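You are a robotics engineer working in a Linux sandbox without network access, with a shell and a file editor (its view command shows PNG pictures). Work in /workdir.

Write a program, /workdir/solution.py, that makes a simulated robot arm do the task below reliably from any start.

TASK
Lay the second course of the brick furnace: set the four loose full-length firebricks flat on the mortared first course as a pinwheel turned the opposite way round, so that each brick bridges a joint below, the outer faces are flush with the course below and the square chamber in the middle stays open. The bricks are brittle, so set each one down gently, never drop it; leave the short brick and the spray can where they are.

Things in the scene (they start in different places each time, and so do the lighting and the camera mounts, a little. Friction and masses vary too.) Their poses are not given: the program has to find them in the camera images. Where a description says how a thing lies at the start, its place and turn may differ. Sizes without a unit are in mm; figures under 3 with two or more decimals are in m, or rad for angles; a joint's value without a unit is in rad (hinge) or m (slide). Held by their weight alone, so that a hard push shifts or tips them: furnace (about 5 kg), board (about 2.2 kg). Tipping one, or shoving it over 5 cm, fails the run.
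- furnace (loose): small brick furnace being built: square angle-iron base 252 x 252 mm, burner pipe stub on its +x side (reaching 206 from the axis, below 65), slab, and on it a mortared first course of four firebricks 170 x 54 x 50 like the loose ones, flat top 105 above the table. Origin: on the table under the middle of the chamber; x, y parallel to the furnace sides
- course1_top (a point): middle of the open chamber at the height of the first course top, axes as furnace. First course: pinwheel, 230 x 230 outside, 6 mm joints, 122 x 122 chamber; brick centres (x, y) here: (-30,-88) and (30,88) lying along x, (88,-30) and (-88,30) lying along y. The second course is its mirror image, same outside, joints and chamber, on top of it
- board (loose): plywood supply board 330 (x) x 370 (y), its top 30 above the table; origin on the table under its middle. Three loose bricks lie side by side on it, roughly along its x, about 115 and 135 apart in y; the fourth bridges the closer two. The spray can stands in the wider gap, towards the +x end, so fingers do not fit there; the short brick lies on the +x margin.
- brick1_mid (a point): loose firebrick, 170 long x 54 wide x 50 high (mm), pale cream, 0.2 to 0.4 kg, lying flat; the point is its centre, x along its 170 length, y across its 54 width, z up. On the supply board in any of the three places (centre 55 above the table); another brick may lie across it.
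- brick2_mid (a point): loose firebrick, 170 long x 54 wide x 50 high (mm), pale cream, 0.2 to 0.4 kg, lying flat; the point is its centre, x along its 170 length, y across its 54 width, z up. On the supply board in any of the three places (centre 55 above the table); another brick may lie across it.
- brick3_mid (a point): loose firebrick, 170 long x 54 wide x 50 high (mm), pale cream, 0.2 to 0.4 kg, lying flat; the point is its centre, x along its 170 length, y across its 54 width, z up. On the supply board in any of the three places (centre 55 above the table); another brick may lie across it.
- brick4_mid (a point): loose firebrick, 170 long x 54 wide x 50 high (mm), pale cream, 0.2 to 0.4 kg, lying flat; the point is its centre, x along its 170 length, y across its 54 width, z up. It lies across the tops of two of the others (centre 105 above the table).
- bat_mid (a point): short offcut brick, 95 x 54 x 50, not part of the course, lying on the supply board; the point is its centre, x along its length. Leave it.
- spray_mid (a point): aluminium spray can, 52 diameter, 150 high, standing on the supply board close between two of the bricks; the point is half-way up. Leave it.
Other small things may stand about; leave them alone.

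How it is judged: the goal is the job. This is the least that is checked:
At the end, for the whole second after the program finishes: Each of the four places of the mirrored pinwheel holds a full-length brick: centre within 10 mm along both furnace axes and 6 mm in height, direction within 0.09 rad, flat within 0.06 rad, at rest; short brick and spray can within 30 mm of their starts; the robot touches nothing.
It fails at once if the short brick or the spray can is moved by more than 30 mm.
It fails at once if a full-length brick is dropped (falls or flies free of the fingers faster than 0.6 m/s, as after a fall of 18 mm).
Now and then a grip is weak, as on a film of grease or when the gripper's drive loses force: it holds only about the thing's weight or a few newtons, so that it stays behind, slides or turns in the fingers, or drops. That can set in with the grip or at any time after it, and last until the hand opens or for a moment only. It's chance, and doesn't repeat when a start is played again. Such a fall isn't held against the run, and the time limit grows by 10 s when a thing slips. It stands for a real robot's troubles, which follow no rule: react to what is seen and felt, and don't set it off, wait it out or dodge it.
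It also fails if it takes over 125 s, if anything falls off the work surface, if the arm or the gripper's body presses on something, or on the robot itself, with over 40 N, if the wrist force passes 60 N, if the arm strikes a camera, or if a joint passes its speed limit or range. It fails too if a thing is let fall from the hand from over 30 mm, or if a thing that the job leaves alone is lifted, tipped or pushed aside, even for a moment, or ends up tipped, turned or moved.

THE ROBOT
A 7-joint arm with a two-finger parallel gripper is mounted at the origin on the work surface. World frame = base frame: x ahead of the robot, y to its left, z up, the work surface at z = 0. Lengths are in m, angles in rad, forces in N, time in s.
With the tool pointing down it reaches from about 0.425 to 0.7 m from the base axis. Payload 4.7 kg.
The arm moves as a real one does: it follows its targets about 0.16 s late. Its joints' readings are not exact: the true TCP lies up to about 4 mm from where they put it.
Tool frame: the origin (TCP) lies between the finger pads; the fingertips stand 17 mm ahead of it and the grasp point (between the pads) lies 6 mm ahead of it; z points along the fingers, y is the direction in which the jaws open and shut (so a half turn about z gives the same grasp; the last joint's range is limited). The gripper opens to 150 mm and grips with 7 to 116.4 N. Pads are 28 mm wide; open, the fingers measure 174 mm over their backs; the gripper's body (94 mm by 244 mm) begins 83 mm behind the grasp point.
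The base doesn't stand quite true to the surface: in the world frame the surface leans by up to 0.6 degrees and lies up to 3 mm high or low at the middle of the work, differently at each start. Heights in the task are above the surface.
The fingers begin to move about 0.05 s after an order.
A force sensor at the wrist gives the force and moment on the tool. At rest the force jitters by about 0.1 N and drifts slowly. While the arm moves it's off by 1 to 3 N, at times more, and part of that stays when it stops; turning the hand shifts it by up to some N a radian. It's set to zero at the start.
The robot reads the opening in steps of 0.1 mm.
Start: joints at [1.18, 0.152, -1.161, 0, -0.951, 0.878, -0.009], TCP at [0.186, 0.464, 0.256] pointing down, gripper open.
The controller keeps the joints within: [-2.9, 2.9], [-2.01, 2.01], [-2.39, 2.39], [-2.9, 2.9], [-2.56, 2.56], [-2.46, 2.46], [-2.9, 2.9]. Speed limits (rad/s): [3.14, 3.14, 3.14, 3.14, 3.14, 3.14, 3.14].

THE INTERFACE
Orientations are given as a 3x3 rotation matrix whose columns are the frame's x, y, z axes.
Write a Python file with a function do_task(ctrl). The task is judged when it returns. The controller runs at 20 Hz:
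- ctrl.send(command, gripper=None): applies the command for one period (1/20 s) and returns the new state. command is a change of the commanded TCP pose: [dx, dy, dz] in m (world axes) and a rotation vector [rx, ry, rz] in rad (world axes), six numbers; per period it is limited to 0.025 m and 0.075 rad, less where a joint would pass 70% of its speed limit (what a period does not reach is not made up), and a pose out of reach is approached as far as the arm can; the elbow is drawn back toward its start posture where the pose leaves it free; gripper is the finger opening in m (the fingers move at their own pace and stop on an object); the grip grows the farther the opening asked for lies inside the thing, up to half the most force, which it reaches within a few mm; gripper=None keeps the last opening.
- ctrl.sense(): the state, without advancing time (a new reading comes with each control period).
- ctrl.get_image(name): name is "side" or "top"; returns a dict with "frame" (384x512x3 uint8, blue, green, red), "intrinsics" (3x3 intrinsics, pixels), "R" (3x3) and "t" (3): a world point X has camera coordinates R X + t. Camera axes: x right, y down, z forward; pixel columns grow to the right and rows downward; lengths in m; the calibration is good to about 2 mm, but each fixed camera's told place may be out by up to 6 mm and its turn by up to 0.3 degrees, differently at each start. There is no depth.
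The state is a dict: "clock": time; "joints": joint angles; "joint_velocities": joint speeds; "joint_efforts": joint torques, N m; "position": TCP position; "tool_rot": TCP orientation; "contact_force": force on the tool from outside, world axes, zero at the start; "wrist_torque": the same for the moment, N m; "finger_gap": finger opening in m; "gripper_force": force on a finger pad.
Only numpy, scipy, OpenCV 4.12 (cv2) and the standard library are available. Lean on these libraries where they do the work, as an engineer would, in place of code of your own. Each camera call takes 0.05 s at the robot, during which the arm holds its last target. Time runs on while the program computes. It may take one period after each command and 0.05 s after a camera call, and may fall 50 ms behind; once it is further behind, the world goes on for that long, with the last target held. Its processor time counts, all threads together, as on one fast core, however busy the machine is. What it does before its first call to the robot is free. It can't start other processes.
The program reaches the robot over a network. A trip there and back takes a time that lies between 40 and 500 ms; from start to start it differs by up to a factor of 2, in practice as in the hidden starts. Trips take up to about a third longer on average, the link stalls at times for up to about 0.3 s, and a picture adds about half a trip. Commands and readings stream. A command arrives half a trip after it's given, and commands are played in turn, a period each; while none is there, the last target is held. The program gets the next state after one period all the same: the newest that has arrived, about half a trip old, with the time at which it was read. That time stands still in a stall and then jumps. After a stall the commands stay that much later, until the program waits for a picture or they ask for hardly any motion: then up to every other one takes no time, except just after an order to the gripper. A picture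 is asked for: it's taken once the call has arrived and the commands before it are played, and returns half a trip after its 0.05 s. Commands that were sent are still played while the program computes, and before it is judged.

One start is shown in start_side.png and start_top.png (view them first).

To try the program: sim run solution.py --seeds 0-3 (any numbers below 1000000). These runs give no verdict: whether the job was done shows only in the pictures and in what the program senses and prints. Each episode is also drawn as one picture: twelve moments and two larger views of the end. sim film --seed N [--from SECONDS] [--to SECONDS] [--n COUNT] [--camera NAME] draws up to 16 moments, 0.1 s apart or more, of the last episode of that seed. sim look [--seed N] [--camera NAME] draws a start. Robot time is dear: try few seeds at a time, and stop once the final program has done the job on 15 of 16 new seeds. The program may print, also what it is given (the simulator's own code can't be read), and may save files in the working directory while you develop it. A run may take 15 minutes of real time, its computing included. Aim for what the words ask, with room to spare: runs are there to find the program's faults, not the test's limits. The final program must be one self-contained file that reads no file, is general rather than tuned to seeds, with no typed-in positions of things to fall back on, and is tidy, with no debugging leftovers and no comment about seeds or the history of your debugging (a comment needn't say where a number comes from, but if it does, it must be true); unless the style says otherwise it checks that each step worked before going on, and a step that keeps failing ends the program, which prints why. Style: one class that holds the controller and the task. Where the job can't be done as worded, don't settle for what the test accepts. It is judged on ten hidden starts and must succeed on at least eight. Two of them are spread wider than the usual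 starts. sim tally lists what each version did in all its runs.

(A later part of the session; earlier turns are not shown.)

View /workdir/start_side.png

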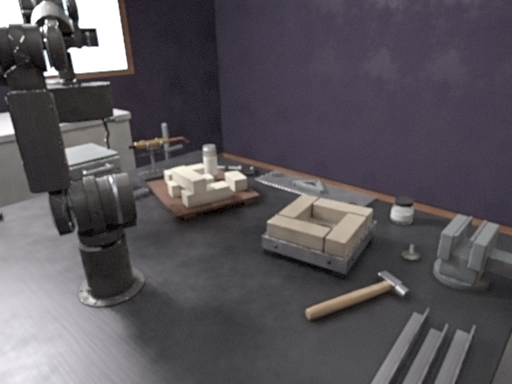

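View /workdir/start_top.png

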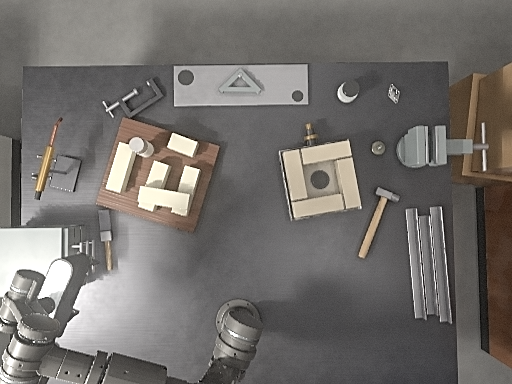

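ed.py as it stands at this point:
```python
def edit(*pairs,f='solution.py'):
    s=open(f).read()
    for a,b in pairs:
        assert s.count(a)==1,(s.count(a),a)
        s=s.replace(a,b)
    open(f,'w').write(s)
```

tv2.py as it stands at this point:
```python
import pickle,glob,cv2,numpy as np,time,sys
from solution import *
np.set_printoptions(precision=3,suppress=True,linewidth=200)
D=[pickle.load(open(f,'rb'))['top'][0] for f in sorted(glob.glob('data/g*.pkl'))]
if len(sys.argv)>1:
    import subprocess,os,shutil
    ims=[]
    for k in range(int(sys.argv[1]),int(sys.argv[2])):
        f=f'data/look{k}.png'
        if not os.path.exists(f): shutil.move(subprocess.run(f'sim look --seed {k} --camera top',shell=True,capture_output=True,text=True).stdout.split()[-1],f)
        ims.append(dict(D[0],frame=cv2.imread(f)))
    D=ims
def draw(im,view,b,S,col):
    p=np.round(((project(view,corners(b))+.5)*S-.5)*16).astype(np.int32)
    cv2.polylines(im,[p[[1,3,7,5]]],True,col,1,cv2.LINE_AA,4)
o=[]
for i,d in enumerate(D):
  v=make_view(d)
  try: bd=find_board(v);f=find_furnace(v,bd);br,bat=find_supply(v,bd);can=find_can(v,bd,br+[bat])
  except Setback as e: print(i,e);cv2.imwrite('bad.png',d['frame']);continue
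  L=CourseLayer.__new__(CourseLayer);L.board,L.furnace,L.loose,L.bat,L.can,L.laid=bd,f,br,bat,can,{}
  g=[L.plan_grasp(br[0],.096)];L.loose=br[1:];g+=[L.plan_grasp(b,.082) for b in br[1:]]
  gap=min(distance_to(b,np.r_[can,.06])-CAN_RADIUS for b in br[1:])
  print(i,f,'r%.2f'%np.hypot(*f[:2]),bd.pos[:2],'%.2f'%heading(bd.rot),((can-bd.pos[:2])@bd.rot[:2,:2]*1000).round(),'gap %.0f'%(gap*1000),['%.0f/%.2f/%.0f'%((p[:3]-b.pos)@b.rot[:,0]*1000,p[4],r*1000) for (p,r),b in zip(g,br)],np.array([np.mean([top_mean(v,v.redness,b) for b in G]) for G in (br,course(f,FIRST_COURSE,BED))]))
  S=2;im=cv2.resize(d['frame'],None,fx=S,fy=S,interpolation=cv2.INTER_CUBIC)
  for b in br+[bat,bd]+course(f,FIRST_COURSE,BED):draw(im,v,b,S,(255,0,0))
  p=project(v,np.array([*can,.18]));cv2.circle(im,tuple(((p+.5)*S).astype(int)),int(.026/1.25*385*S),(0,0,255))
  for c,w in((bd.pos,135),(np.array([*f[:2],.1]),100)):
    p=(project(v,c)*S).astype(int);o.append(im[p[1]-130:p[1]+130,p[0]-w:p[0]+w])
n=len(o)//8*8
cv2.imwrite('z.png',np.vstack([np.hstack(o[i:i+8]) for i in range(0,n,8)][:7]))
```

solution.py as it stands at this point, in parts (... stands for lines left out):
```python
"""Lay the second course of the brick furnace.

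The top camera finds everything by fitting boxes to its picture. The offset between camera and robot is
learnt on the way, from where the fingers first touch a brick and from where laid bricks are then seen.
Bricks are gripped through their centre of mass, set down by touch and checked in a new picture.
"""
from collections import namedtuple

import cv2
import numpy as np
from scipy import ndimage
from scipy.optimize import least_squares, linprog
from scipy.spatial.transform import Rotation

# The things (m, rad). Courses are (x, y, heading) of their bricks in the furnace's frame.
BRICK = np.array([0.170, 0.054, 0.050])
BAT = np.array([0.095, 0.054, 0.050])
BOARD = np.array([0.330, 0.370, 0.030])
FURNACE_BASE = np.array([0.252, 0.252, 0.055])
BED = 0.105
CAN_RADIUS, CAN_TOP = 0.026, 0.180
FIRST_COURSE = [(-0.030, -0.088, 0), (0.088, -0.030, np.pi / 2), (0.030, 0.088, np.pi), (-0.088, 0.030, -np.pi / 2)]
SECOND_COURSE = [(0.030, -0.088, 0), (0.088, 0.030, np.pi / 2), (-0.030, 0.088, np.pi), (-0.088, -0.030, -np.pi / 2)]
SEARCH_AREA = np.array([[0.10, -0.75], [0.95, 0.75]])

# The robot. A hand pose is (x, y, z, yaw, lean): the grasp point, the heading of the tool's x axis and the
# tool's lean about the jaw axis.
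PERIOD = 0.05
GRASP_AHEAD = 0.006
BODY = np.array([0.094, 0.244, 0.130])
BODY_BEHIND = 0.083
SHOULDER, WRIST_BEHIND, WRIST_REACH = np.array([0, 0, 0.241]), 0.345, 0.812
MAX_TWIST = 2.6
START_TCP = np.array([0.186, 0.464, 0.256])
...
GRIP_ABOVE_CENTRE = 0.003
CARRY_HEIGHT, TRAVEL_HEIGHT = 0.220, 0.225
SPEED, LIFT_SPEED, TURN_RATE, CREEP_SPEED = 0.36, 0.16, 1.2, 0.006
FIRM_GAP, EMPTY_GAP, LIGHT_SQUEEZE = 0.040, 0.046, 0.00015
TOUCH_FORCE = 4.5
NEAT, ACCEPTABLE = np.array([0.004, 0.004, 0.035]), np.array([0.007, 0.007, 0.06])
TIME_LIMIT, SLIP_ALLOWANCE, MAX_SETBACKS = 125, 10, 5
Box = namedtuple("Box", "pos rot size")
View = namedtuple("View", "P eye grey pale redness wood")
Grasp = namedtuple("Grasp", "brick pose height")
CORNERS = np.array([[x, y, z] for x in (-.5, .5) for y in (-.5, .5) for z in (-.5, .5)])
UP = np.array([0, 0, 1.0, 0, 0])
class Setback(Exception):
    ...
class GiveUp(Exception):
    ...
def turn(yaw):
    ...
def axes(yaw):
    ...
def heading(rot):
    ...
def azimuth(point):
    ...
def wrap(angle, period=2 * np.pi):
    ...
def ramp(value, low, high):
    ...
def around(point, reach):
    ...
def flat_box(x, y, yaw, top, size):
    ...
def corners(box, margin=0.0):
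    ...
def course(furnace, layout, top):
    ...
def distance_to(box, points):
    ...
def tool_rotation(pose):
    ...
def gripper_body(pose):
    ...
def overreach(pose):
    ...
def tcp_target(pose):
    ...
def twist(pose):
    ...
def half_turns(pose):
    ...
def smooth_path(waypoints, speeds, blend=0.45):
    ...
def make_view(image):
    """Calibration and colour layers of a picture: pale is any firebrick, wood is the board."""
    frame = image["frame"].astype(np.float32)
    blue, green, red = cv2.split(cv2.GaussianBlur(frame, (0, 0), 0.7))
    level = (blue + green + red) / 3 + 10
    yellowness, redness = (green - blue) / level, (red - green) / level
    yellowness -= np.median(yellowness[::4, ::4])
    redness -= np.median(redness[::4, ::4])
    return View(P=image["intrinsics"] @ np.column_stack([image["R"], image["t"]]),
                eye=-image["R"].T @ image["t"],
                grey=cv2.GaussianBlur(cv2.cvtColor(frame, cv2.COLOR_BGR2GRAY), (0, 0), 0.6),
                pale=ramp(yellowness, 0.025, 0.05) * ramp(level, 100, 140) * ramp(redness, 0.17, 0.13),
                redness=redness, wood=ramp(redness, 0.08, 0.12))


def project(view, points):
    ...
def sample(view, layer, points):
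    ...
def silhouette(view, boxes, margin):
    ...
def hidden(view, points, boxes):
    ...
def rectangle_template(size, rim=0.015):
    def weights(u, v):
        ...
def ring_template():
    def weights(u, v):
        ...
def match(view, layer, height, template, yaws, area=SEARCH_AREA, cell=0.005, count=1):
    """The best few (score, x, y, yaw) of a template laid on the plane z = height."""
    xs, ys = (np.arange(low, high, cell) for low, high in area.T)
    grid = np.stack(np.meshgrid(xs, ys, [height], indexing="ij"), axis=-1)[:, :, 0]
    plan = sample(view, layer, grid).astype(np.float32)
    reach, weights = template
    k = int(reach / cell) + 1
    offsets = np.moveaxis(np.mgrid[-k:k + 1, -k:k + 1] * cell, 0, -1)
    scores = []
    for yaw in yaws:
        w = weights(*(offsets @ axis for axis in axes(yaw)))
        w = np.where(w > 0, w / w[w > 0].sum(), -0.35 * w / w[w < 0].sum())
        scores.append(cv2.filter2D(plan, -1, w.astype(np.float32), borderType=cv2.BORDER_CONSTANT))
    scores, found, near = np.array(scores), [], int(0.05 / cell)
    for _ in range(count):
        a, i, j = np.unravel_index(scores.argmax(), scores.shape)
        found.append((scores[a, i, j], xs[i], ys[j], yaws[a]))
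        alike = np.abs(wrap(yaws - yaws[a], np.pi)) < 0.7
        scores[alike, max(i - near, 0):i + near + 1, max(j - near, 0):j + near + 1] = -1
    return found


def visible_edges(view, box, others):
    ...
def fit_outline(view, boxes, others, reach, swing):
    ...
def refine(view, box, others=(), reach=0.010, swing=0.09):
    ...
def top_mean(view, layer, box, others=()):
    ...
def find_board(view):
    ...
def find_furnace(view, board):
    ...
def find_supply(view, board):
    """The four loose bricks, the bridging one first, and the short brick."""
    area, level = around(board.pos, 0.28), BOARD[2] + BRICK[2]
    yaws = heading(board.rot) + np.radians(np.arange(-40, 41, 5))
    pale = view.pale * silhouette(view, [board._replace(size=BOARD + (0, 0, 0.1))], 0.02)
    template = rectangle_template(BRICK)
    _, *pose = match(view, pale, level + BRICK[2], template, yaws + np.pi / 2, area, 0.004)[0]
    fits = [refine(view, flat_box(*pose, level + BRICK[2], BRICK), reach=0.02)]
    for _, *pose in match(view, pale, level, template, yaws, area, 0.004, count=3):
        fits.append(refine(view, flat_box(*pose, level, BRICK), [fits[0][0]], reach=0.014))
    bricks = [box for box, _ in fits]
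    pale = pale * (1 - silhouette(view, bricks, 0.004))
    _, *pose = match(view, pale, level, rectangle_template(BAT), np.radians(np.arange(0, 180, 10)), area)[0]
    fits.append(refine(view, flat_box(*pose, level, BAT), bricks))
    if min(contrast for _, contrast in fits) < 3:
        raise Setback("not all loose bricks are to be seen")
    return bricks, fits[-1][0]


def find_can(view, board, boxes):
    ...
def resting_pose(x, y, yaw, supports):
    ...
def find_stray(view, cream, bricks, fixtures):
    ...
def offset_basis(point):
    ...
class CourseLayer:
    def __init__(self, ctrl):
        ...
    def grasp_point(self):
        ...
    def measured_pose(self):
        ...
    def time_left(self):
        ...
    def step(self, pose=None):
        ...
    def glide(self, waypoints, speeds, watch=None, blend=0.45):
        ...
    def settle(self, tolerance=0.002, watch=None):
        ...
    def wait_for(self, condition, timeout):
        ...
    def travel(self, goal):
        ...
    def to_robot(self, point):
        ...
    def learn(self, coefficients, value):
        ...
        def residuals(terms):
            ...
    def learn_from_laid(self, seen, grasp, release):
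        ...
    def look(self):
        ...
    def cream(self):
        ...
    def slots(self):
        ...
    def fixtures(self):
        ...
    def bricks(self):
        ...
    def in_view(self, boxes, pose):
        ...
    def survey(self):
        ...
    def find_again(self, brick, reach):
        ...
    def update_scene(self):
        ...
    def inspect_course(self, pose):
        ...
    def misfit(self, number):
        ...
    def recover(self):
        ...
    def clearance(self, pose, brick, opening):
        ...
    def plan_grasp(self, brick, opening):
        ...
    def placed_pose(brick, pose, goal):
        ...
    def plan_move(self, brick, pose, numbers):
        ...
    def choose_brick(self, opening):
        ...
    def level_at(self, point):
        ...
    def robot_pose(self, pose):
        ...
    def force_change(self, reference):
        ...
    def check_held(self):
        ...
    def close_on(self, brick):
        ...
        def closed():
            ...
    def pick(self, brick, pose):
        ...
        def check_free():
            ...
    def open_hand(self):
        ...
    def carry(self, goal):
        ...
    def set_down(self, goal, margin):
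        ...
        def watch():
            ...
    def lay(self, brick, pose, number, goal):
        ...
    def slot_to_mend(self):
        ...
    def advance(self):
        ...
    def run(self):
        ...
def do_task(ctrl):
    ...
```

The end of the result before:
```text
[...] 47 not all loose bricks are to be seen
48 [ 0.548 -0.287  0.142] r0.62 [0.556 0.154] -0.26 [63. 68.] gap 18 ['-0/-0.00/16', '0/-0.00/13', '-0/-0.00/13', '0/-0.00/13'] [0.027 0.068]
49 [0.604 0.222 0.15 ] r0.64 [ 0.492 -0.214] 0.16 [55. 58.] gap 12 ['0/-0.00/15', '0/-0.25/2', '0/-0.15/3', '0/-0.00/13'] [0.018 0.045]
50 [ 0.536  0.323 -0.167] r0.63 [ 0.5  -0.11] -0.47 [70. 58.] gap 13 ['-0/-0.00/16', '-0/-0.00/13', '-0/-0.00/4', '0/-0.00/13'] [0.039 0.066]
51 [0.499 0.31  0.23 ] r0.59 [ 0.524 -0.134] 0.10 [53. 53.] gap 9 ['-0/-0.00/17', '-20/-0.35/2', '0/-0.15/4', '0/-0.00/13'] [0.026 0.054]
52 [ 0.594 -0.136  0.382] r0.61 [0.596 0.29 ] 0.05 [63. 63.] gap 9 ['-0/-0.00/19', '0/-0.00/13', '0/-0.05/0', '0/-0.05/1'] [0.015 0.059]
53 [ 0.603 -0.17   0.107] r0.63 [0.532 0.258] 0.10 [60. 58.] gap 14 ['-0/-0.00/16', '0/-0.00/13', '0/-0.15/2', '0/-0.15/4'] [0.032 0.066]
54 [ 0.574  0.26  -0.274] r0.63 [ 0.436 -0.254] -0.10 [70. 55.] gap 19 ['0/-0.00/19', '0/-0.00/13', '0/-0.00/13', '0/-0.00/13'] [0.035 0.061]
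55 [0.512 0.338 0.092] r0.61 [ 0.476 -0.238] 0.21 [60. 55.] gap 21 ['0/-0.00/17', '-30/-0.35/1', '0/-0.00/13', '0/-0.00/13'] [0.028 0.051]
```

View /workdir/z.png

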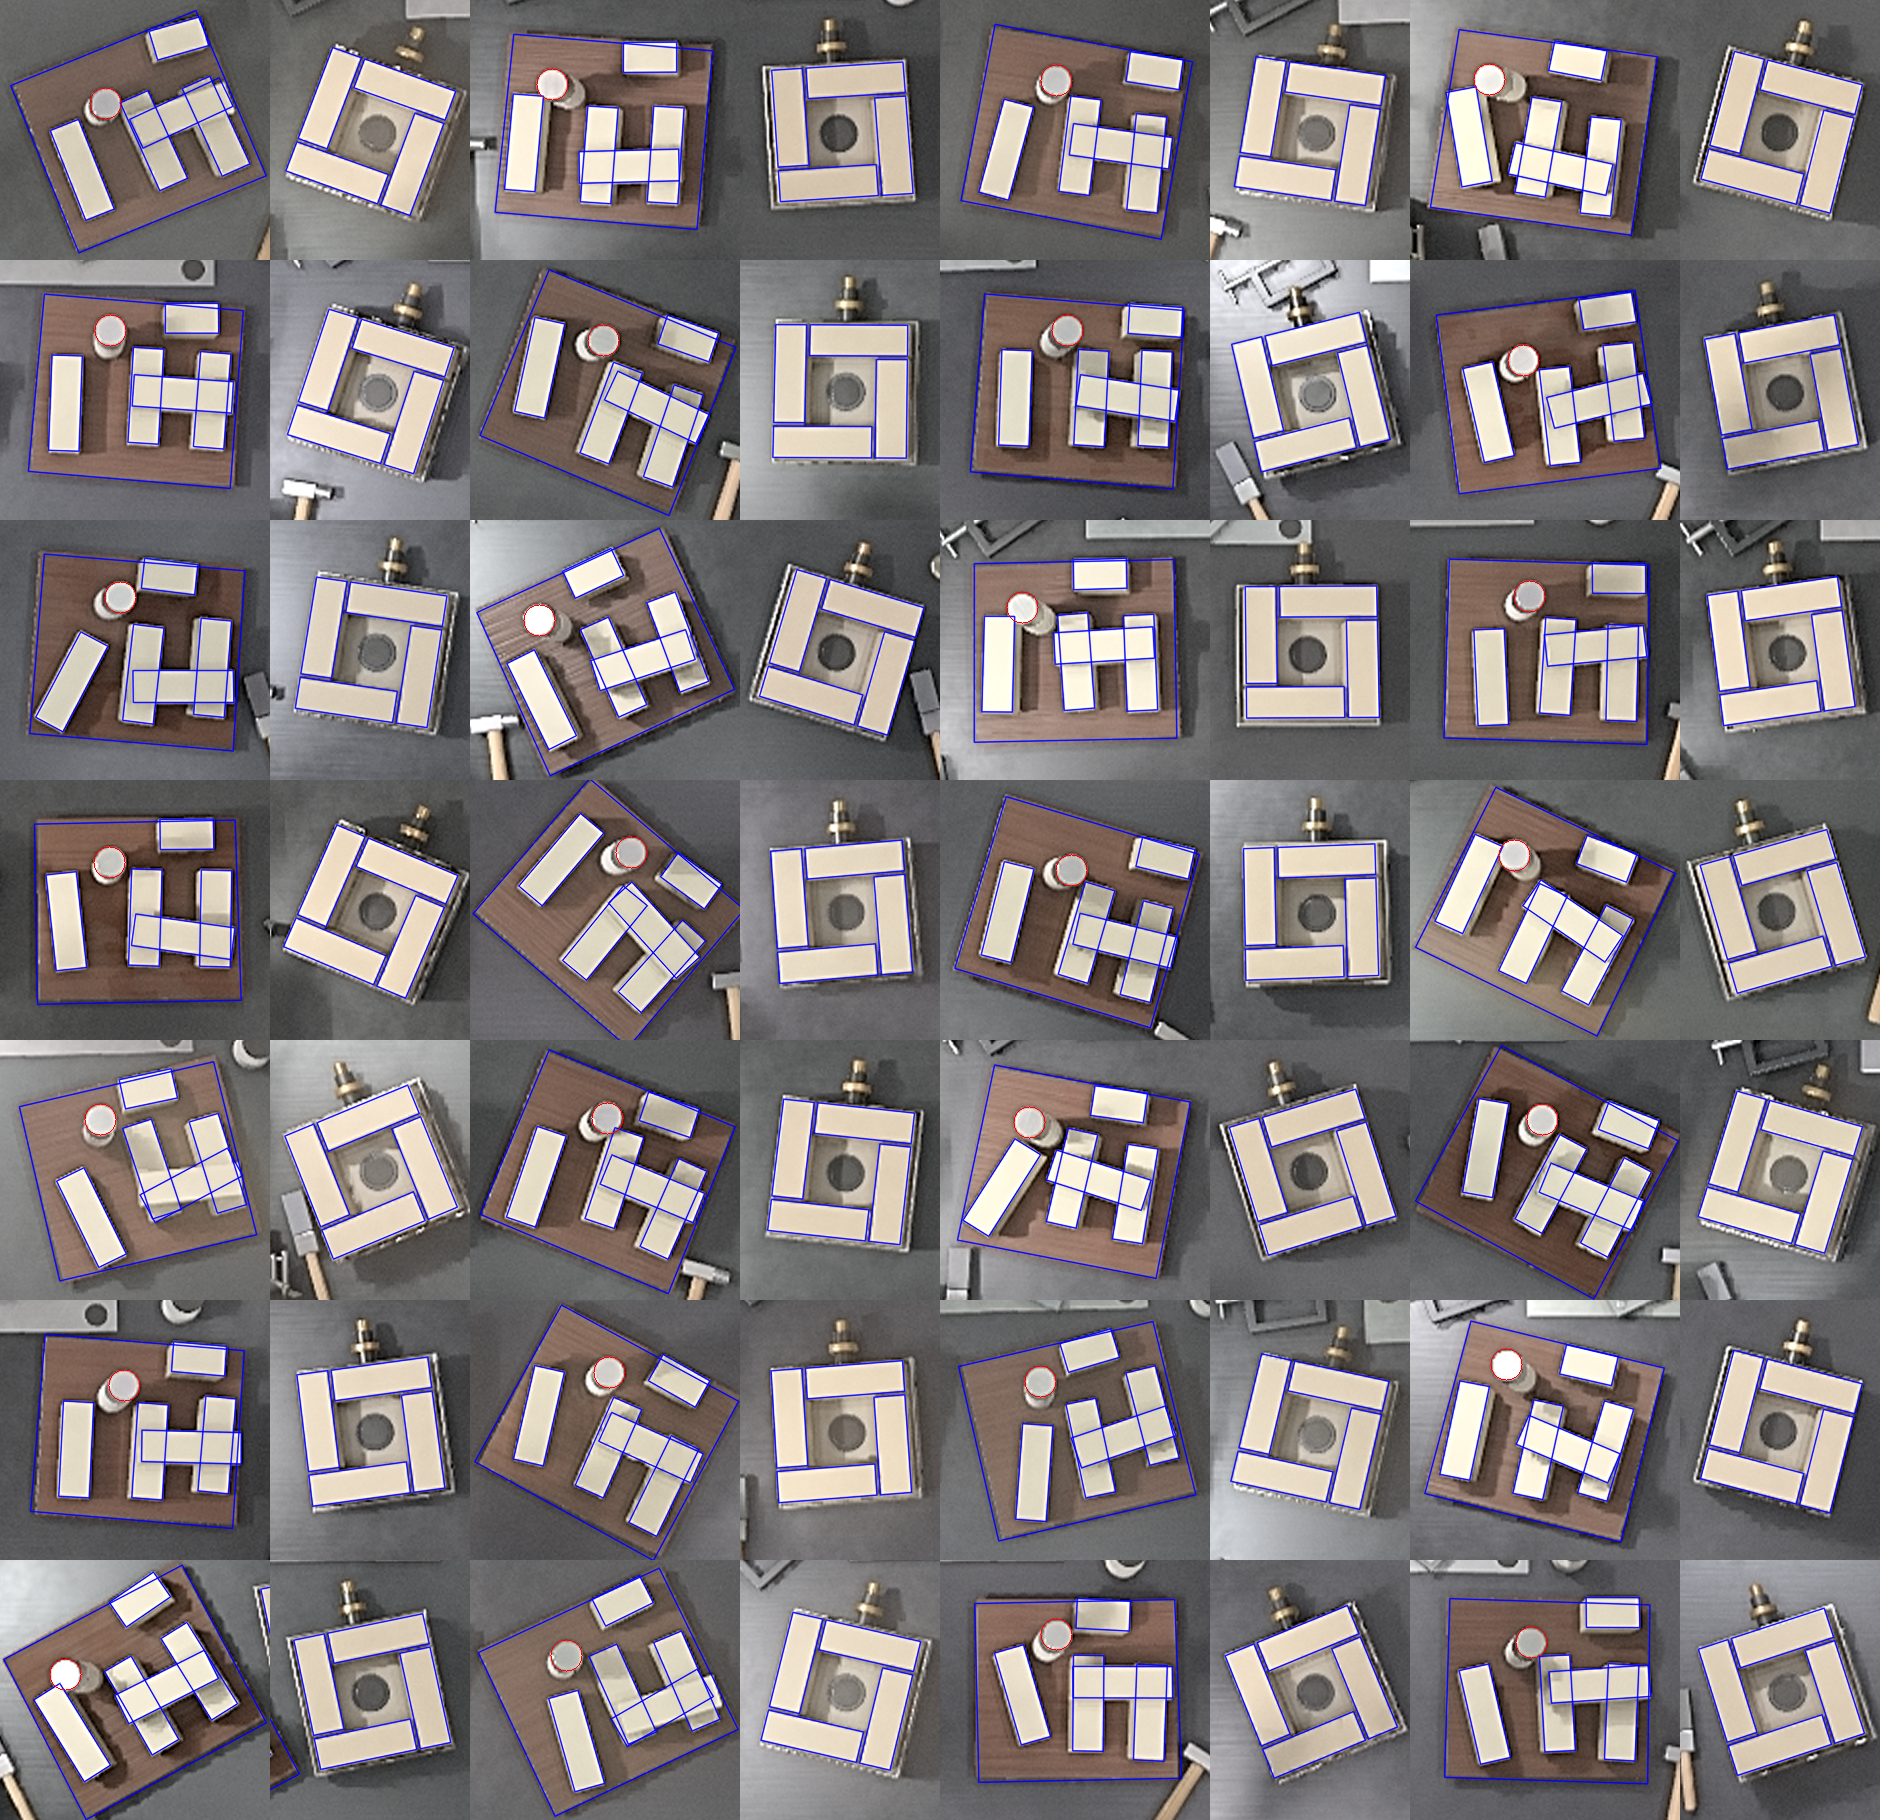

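```bash
cd /workdir; python3 - <<'E'
import pickle,glob,cv2,numpy as np
from solution import *
d=pickle.load(open(sorted(glob.glob('data/g*.pkl'))[0],'rb'))['top'][0]
o=[]
for k in(144,147,116,125):
    f=cv2.imread(f'data/look{k}.png');v=make_view(dict(d,frame=f))
    o.append(np.hstack([f,cv2.cvtColor((v.pale*255).astype(np.uint8),8),cv2.cvtColor((v.wood*255).astype(np.uint8),8)])[60:300])
cv2.imwrite('z.png',np.vstack(o))
E
```

View /workdir/z.png

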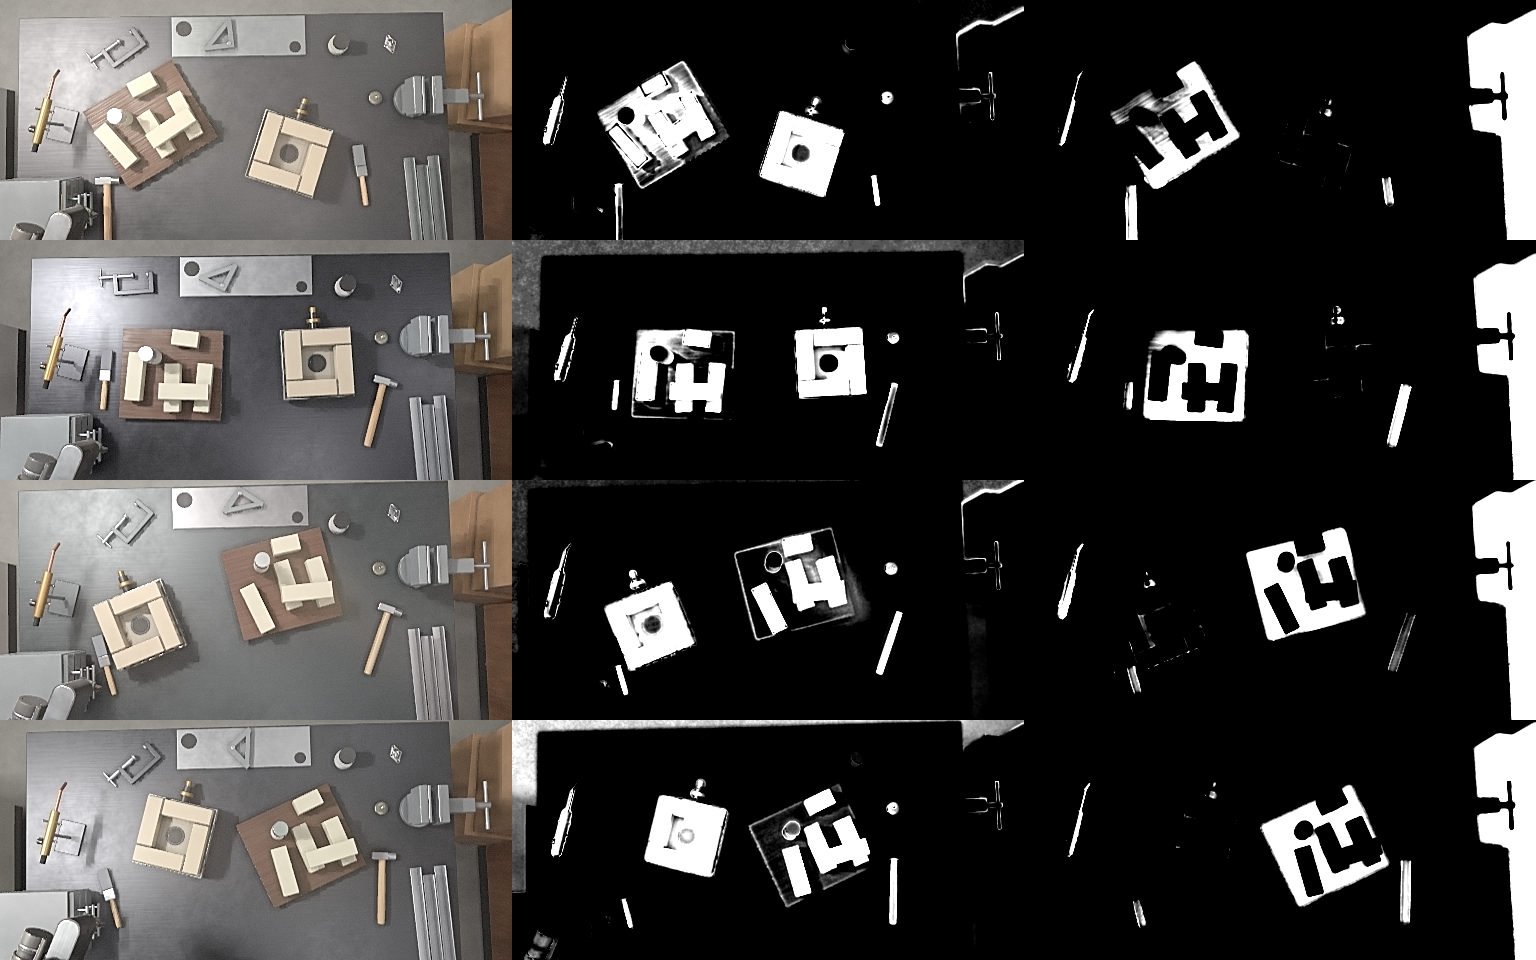

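```bash
cd /workdir; python3 - <<'E'
from ed import edit
edit(("""    return View(P=""","""    brown = ramp(redness - yellowness, 0.005, 0.03)
    return View(P="""),
("""ramp(level, 100, 140) * ramp(redness, 0.17, 0.13),
                redness=redness, wood=ramp(redness, 0.08, 0.12))""","""ramp(level, 110, 150) * (1 - brown),
                redness=redness, wood=ramp(redness, 0.025, 0.05) * brown)"""),
("""    _, *pose = match(view, pale, level + BRICK[2], template, yaws + np.pi / 2, area, 0.004)[0]
    fits = [refine(view, flat_box(*pose, level + BRICK[2], BRICK), reach=0.02)]
    for _, *pose in match(view, pale, level, template, yaws, area, 0.004, count=3):
        fits.append(refine(view, flat_box(*pose, level, BRICK), [fits[0][0]], reach=0.014))
""","""    lower = [flat_box(*pose, level, BRICK) for _, *pose in match(view, pale, level, template, yaws, area, 0.004, 3)]
    first, second = min(combinations(lower, 2), key=lambda pair: np.linalg.norm(pair[0].pos - pair[1].pos))
    between = around((first.pos + second.pos) / 2, 0.07)
    _, *pose = match(view, pale, level + BRICK[2], template, yaws + np.pi / 2, between, 0.004, margin=0.1)[0]
    fits = [refine(view, flat_box(*pose, level + BRICK[2], BRICK), reach=0.02, swing=0.36)]
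    fits += [refine(view, box, [fits[0][0]], reach=0.014, swing=0.15) for box in lower]
"""),
("from collections import namedtuple\n","from collections import namedtuple\nfrom itertools import combinations\n"),
("margin=0.1)[0]",")[0]"),("0.004, )[0]","0.004)[0]"),
("""    xs, ys = (np.arange(low, high, cell) for low, high in area.T)
    grid = np.stack(np.meshgrid(xs, ys, [height], indexing="ij"), axis=-1)[:, :, 0]
    plan = sample(view, layer, grid).astype(np.float32)
    reach, weights = template
    k = int(reach / cell) + 1
""","""    reach, weights = template
    k = int(reach / cell) + 1
    xs, ys = (np.arange(low - k * cell, high + k * cell, cell) for low, high in area.T)
    grid = np.stack(np.meshgrid(xs, ys, [height], indexing="ij"), axis=-1)[:, :, 0]
    plan = sample(view, layer, grid).astype(np.float32)
"""),
("scores.append(cv2.filter2D(plan, -1, w.astype(np.float32), borderType=cv2.BORDER_CONSTANT))","scores.append(cv2.matchTemplate(plan, w.astype(np.float32), cv2.TM_CCORR))"),
("xs[i], ys[j], yaws[a]","xs[i + k], ys[j + k], yaws[a]"),
("around(board.pos, 0.28)","around(board.pos, 0.22)"),
("[[0.10, -0.75], [0.95, 0.75]]","[[0.15, -0.65], [0.90, 0.65]]"),
)
s=open('tv2.py').read()
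s=s.replace("  print(i,f,'r","  cs=[refine(v,b,[x for x in br if x is not b],.001,.01)[1] for b in br+[bat]]\n  print(i,np.round(cs,1),'%.2f'%wrap(heading(br[0].rot)-heading(bd.rot)-np.pi/2,np.pi),((br[0].pos-bd.pos)@bd.rot*1000).round()[:2],'r").replace("cv2.imwrite('z.png',np.vstack([np.hstack(o[i:i+8]) for i in range(0,n,8)][:7]))","o=o[::2];cv2.imwrite('z.png',np.vstack([np.hstack(o[i:i+7]) for i in range(0,len(o)//7*7,7)][:8]))")
s=s.replace(",np.array([np.mean([top_mean(v,v.redness,b) for b in G]) for G in (br,course(f,FIRST_COURSE,BED))]))",",'%.2f'%min(top_mean(v,v.pale,b) for b in br+course(f,FIRST_COURSE,BED)))")
open('tv2.py','w').write(s)
E
python3 tv2.py; time python3 tv2.py 100 156
```

View /workdir/z.png

```text
0 [5.5 7.4 7.6 7.  6.8] 0.09 [-22. -60.] r0.46 [0.478 0.286] 0.26 [70. 60.] gap 17 ['-0/-0.00/13', '0/-0.25/3', '0/-0.00/13', '0/-0.10/3'] 0.99
1 [5.1 8.5 8.5 8.  7.4] -0.03 [-13. -74.] r0.59 [ 0.582 -0.258] 0.21 [73. 48.] gap 20 ['0/-0.00/18', '0/-0.00/9', '0/-0.00/13', '0/-0.00/13'] 1.00
2 [5.9 8.1 7.7 7.7 7.4] 0.16 [  5. -65.] r0.62 [ 0.558 -0.194] -0.26 [55. 60.] gap 17 ['0/-0.00/14', '-0/-0.05/1', '0/-0.10/2', '0/-0.00/13'] 1.00
3 [5.8 8.6 7.6 8.3 7.6] -0.03 [  2. -72.] r0.67 [ 0.566 -0.178] 0.21 [70. 53.] gap 18 ['-0/-0.00/18', '-0/-0.20/1', '0/-0.00/8', '0/-0.00/13'] 0.99
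4 [5.4 7.9 7.9 7.7 6.7] -0.01 [-17. -72.] r0.63 [ 0.51  -0.178] -0.42 [68. 58.] gap 14 ['-0/-0.00/15', '-20/-0.30/0', '0/-0.05/3', '0/-0.00/13'] 0.99
5 [5.  7.9 7.  7.1 7.6] 0.18 [-44. -68.] r0.53 [ 0.494 -0.226] 0.00 [45. 63.] gap 13 ['0/-0.00/15', '0/-0.00/4', '0/-0.20/2', '0/-0.00/13'] 1.00
6 [5.  7.3 7.  6.7 6.3] 0.01 [-53. -76.] r0.53 [ 0.598 -0.186] 0.05 [70. 48.] gap 15 ['0/-0.00/19', '0/-0.00/13', '0/-0.15/2', '0/-0.00/13'] 1.00
7 [6.  7.8 6.8 7.7 7.2] 0.03 [-13. -74.] r0.61 [0.47 0.23] 0.00 [68. 58.] gap 18 ['-0/-0.00/16', '0/-0.00/13', '0/-0.15/4', '0/-0.00/6'] 1.00
8 not all loose bricks are to be seen
9 not all loose bricks are to be seen
10 [5.3 7.8 7.  7.5 7. ] -0.08 [-43. -63.] r0.56 [ 0.558 -0.314] 0.00 [60. 50.] gap 10 ['0/-0.00/15', '0/-0.15/5', '0/-0.15/2', '0/-0.00/13'] 1.00
11 [5.7 8.1 8.  7.8 7.4] 0.06 [-19. -66.] r0.47 [ 0.518 -0.306] -0.21 [65. 60.] gap 19 ['0/-0.00/16', '0/-0.00/5', '0/-0.00/13', '0/-0.00/13'] 1.00
0 [5.  7.4 6.  6.1 6.9] -0.06 [  0. -72.] r0.65 [ 0.518 -0.226] 0.37 [63. 48.] gap 10 ['0/-0.00/15', '-0/-0.05/4', '0/-0.00/1', '0/-0.00/13'] 1.00
1 not all loose bricks are to be seen
2 [5.2 7.9 7.5 6.9 7.1] 0.05 [-19. -73.] r0.64 [ 0.486 -0.178] -0.21 [63. 58.] gap 10 ['-0/-0.00/18', '-0/-0.00/13', '0/-0.00/8', '0/-0.00/13'] 1.00
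3 [6.2 7.3 7.3 7.5 7.6] -0.08 [-55. -57.] r0.53 [0.494 0.31 ] -0.16 [75. 70.] gap 22 ['0/-0.00/16', '0/-0.00/10', '0/-0.15/3', '0/-0.00/13'] 0.85
4 not all loose bricks are to be seen
5 not all loose bricks are to be seen
6 not all loose bricks are to be seen
7 [5.  8.5 8.3 7.8 6.9] 0.12 [-25. -72.] r0.53 [ 0.494 -0.258] 0.10 [55. 53.] gap 14 ['0/-0.00/15', '0/-0.20/2', '0/-0.00/9', '0/-0.00/13'] 1.00
8 not all loose bricks are to be seen
9 [6.3 7.4 7.6 7.1 7. ] -0.07 [-48. -68.] r0.55 [0.542 0.246] 0.37 [73. 60.] gap 19 ['-0/-0.00/16', '0/-0.00/13', '-0/-0.00/13', '0/-0.00/13'] 0.97
10 [5.8 7.2 7.2 6.3 6.9] 0.04 [  2. -65.] r0.63 [0.574 0.23 ] 0.00 [60. 60.] gap 9 ['-0/-0.00/18', '0/-0.00/13', '0/-0.05/1', '0/-0.05/1'] 0.99
11 not all loose bricks are to be seen
12 not all loose bricks are to be seen
13 [5.9 7.5 7.1 6.6 6.8] -0.08 [ 16. -68.] r0.52 [ 0.454 -0.322] -0.79 [73. 55.] gap 22 ['0/-0.00/13', '-0/-0.25/2', '0/-0.00/13', '0/-0.00/13'] 1.00
14 not all loose bricks are to be seen
15 [6.3 6.5 6.7 6.7 8.1] -0.15 [  1. -68.] r0.58 [0.55  0.126] -0.47 [55. 63.] gap 19 ['-0/-0.00/15', '0/-0.20/4', '-0/-0.00/13', '0/-0.00/13'] 1.00
16 [5.5 7.1 5.7 5.4 6.3] -0.13 [-56. -77.] r0.58 [ 0.598 -0.146] 0.21 [75. 50.] gap 15 ['-0/-0.00/14', '-0/-0.00/13', '0/-0.00/6', '0/-0.00/13'] 1.00
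17 [5.  7.8 7.2 7.2 6.3] 0.00 [-13. -71.] r0.53 [ 0.51 -0.29] -0.42 [60. 53.] gap 7 ['0/-0.00/18', '0/-0.00/13', '0/-0.10/1', '0/-0.00/13'] 1.00
18 [6.4 7.3 6.8 6.9 7.3] -0.12 [ -9. -58.] r0.49 [0.558 0.214] -0.21 [60. 65.] gap 11 ['-0/-0.00/15', '0/-0.00/13', '0/-0.20/2', '0/-0.00/13'] 1.00
19 not all loose bricks are to be seen
20 [5.  8.  7.8 7.9 7. ] 0.06 [-29. -80.] r0.53 [ 0.598 -0.282] -0.10 [58. 50.] gap 14 ['0/-0.00/16', '0/-0.00/12', '0/-0.00/7', '0/-0.00/13'] 1.00
21 not all loose bricks are to be seen
22 not all loose bricks are to be seen
23 [6.1 7.7 7.3 6.9 7.2] -0.16 [-24. -60.] r0.48 [0.582 0.198] -0.26 [85. 65.] gap 24 ['-0/-0.00/14', '-0/-0.00/13', '0/-0.00/13', '0/-0.00/13'] 1.00
24 [6.8 7.6 7.9 7.6 7.1] -0.02 [-31. -62.] r0.57 [0.47  0.222] 0.47 [60. 70.] gap 11 ['-0/-0.00/17', '0/-0.15/2', '-0/-0.00/13', '0/-0.00/10'] 0.97
25 not all loose bricks are to be seen
26 not all loose bricks are to be seen
27 [6.1 7.8 6.8 7.2 7.1] 0.05 [ -2. -75.] r0.56 [ 0.558 -0.282] 0.00 [63. 48.] gap 5 ['0/-0.00/13', '0/-0.00/6', '0/-0.00/7', '0/-0.00/13'] 0.97
28 [6.  8.2 7.4 6.4 7.7] -0.10 [-28. -56.] r0.69 [0.478 0.158] 0.47 [73. 68.] gap 16 ['-0/-0.00/13', '-0/-0.00/13', '-0/-0.00/13', '0/-0.00/1'] 0.98
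29 [6.7 7.3 7.8 6.8 7.6] 0.10 [  7. -70.] r0.59 [0.454 0.094] 0.10 [63. 58.] gap 16 ['-0/-0.00/17', '0/-0.00/13', '0/-0.05/0', '0/-0.00/13'] 0.98
30 [6.2 6.5 8.  7.1 7.7] -0.08 [-15. -65.] r0.46 [0.486 0.246] 0.26 [58. 60.] gap 13 ['-0/-0.00/16', '0/-0.15/4', '-0/-0.00/13', '0/-0.00/11'] 0.99
31 [6.5 8.2 8.4 7.9 7.7] -0.04 [-12. -63.] r0.55 [ 0.51  -0.202] -0.37 [60. 63.] gap 17 ['0/-0.00/16', '-0/-0.00/8', '0/-0.00/12', '0/-0.00/13'] 1.00
32 [5.7 7.2 6.  6.7 7.2] -0.04 [-47. -57.] r0.61 [0.438 0.262] 0.16 [85. 65.] gap 13 ['-0/-0.00/17', '0/-0.00/13', '0/-0.00/5', '0/-0.00/13'] 1.00
33 [5.9 7.8 8.  7.3 6.9] 0.07 [-44. -70.] r0.54 [ 0.446 -0.242] -0.05 [73. 60.] gap 17 ['0/-0.00/16', '0/-0.00/13', '0/-0.00/10', '0/-0.00/13'] 0.99
34 [5.7 8.1 5.8 6.9 7.4] -0.11 [-59. -67.] r0.58 [ 0.51  -0.122] 0.37 [78. 55.] gap 16 ['-0/-0.00/18', '-0/-0.00/13', '0/-0.05/4', '0/-0.00/13'] 0.99
35 [6.8 8.1 6.1 7.8 7.9] 0.06 [-44. -74.] r0.50 [ 0.518 -0.226] 0.00 [83. 50.] gap 13 ['0/-0.00/16', '0/-0.00/13', '0/-0.00/6', '0/-0.00/13'] 0.99
36 not all loose bricks are to be seen
37 [7.  8.4 7.6 7.6 7.3] 0.08 [-24. -70.] r0.67 [ 0.454 -0.194] -0.10 [63. 53.] gap 14 ['0/-0.00/15', '0/-0.00/4', '0/-0.05/4', '0/-0.00/13'] 1.00
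38 [5.3 7.2 7.  6.6 6.7] 0.10 [-65. -63.] r0.59 [ 0.614 -0.098] 0.10 [63. 55.] gap 16 ['-0/-0.00/15', '-0/-0.05/4', '0/-0.00/5', '0/-0.00/13'] 1.00
39 [6.1 6.4 7.8 6.8 7.2] 0.02 [  7. -67.] r0.57 [0.566 0.23 ] 0.31 [73. 63.] gap 13 ['-0/-0.00/18', '-25/-0.30/0', '-0/-0.00/13', '0/-0.00/9'] 0.97
40 not all loose bricks are to be seen
41 [5.9 7.7 6.5 6.6 7.3] 0.10 [-49. -66.] r0.68 [0.494 0.166] -0.16 [50. 68.] gap 17 ['-0/-0.00/14', '-0/-0.00/13', '0/-0.25/3', '0/-0.00/9'] 1.00
42 not all loose bricks are to be seen
43 not all loose bricks are to be seen
44 [5.5 6.3 5.7 5.8 5.4] 0.05 [-64. -67.] r0.45 [0.534 0.326] 0.52 [58. 63.] gap 15 ['-0/-0.00/17', '0/-0.00/13', '0/-0.00/13', '-5/-0.35/3'] 0.99
45 not all loose bricks are to be seen
46 [5.6 7.1 6.1 6.3 7. ] -0.04 [-39. -63.] r0.52 [0.518 0.262] 0.16 [75. 60.] gap 20 ['-0/-0.00/14', '0/-0.00/13', '0/-0.00/13', '-30/-0.25/0'] 0.99
47 [6.3 7.2 6.  6.4 7.2] 0.01 [-53. -55.] r0.59 [0.486 0.246] -0.05 [68. 65.] gap 7 ['-0/-0.00/14', '0/-0.00/13', '0/-0.15/3', '0/-0.00/13'] 0.96
48 [6.9 8.2 7.1 6.6 7.5] -0.01 [ 11. -62.] r0.62 [0.55  0.158] -0.26 [70. 65.] gap 18 ['-0/-0.00/16', '-0/-0.00/13', '0/-0.00/13', '0/-0.00/13'] 0.98
49 [6.4 8.2 7.  7.3 7.6] 0.14 [-51. -73.] r0.64 [ 0.494 -0.21 ] 0.16 [53. 55.] gap 13 ['0/-0.00/15', '0/-0.25/3', '0/-0.15/3', '0/-0.00/13'] 1.00
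50 not all loose bricks are to be seen
51 [5.7 6.9 6.6 6.4 7.2] 0.08 [-33. -69.] r0.59 [ 0.518 -0.13 ] 0.05 [58. 53.] gap 11 ['-0/-0.00/17', '-20/-0.30/0', '0/-0.10/1', '0/-0.00/13'] 1.00
52 not all loose bricks are to be seen
53 [6.3 7.1 6.9 6.9 6.3] -0.08 [-11. -64.] r0.63 [0.534 0.254] 0.10 [60. 60.] gap 13 ['-0/-0.00/16', '0/-0.00/13', '0/-0.15/2', '0/-0.10/0'] 0.99
54 [4.6 7.9 7.4 6.8 7. ] -0.01 [ 10. -76.] r0.63 [ 0.43 -0.25] -0.10 [75. 53.] gap 19 ['0/-0.00/18', '0/-0.00/13', '0/-0.00/13', '0/-0.00/13'] 1.00
55 not all loose bricks are to be seen

real	0m18.708s
user	0m18.545s
sys	0m0.802s
```

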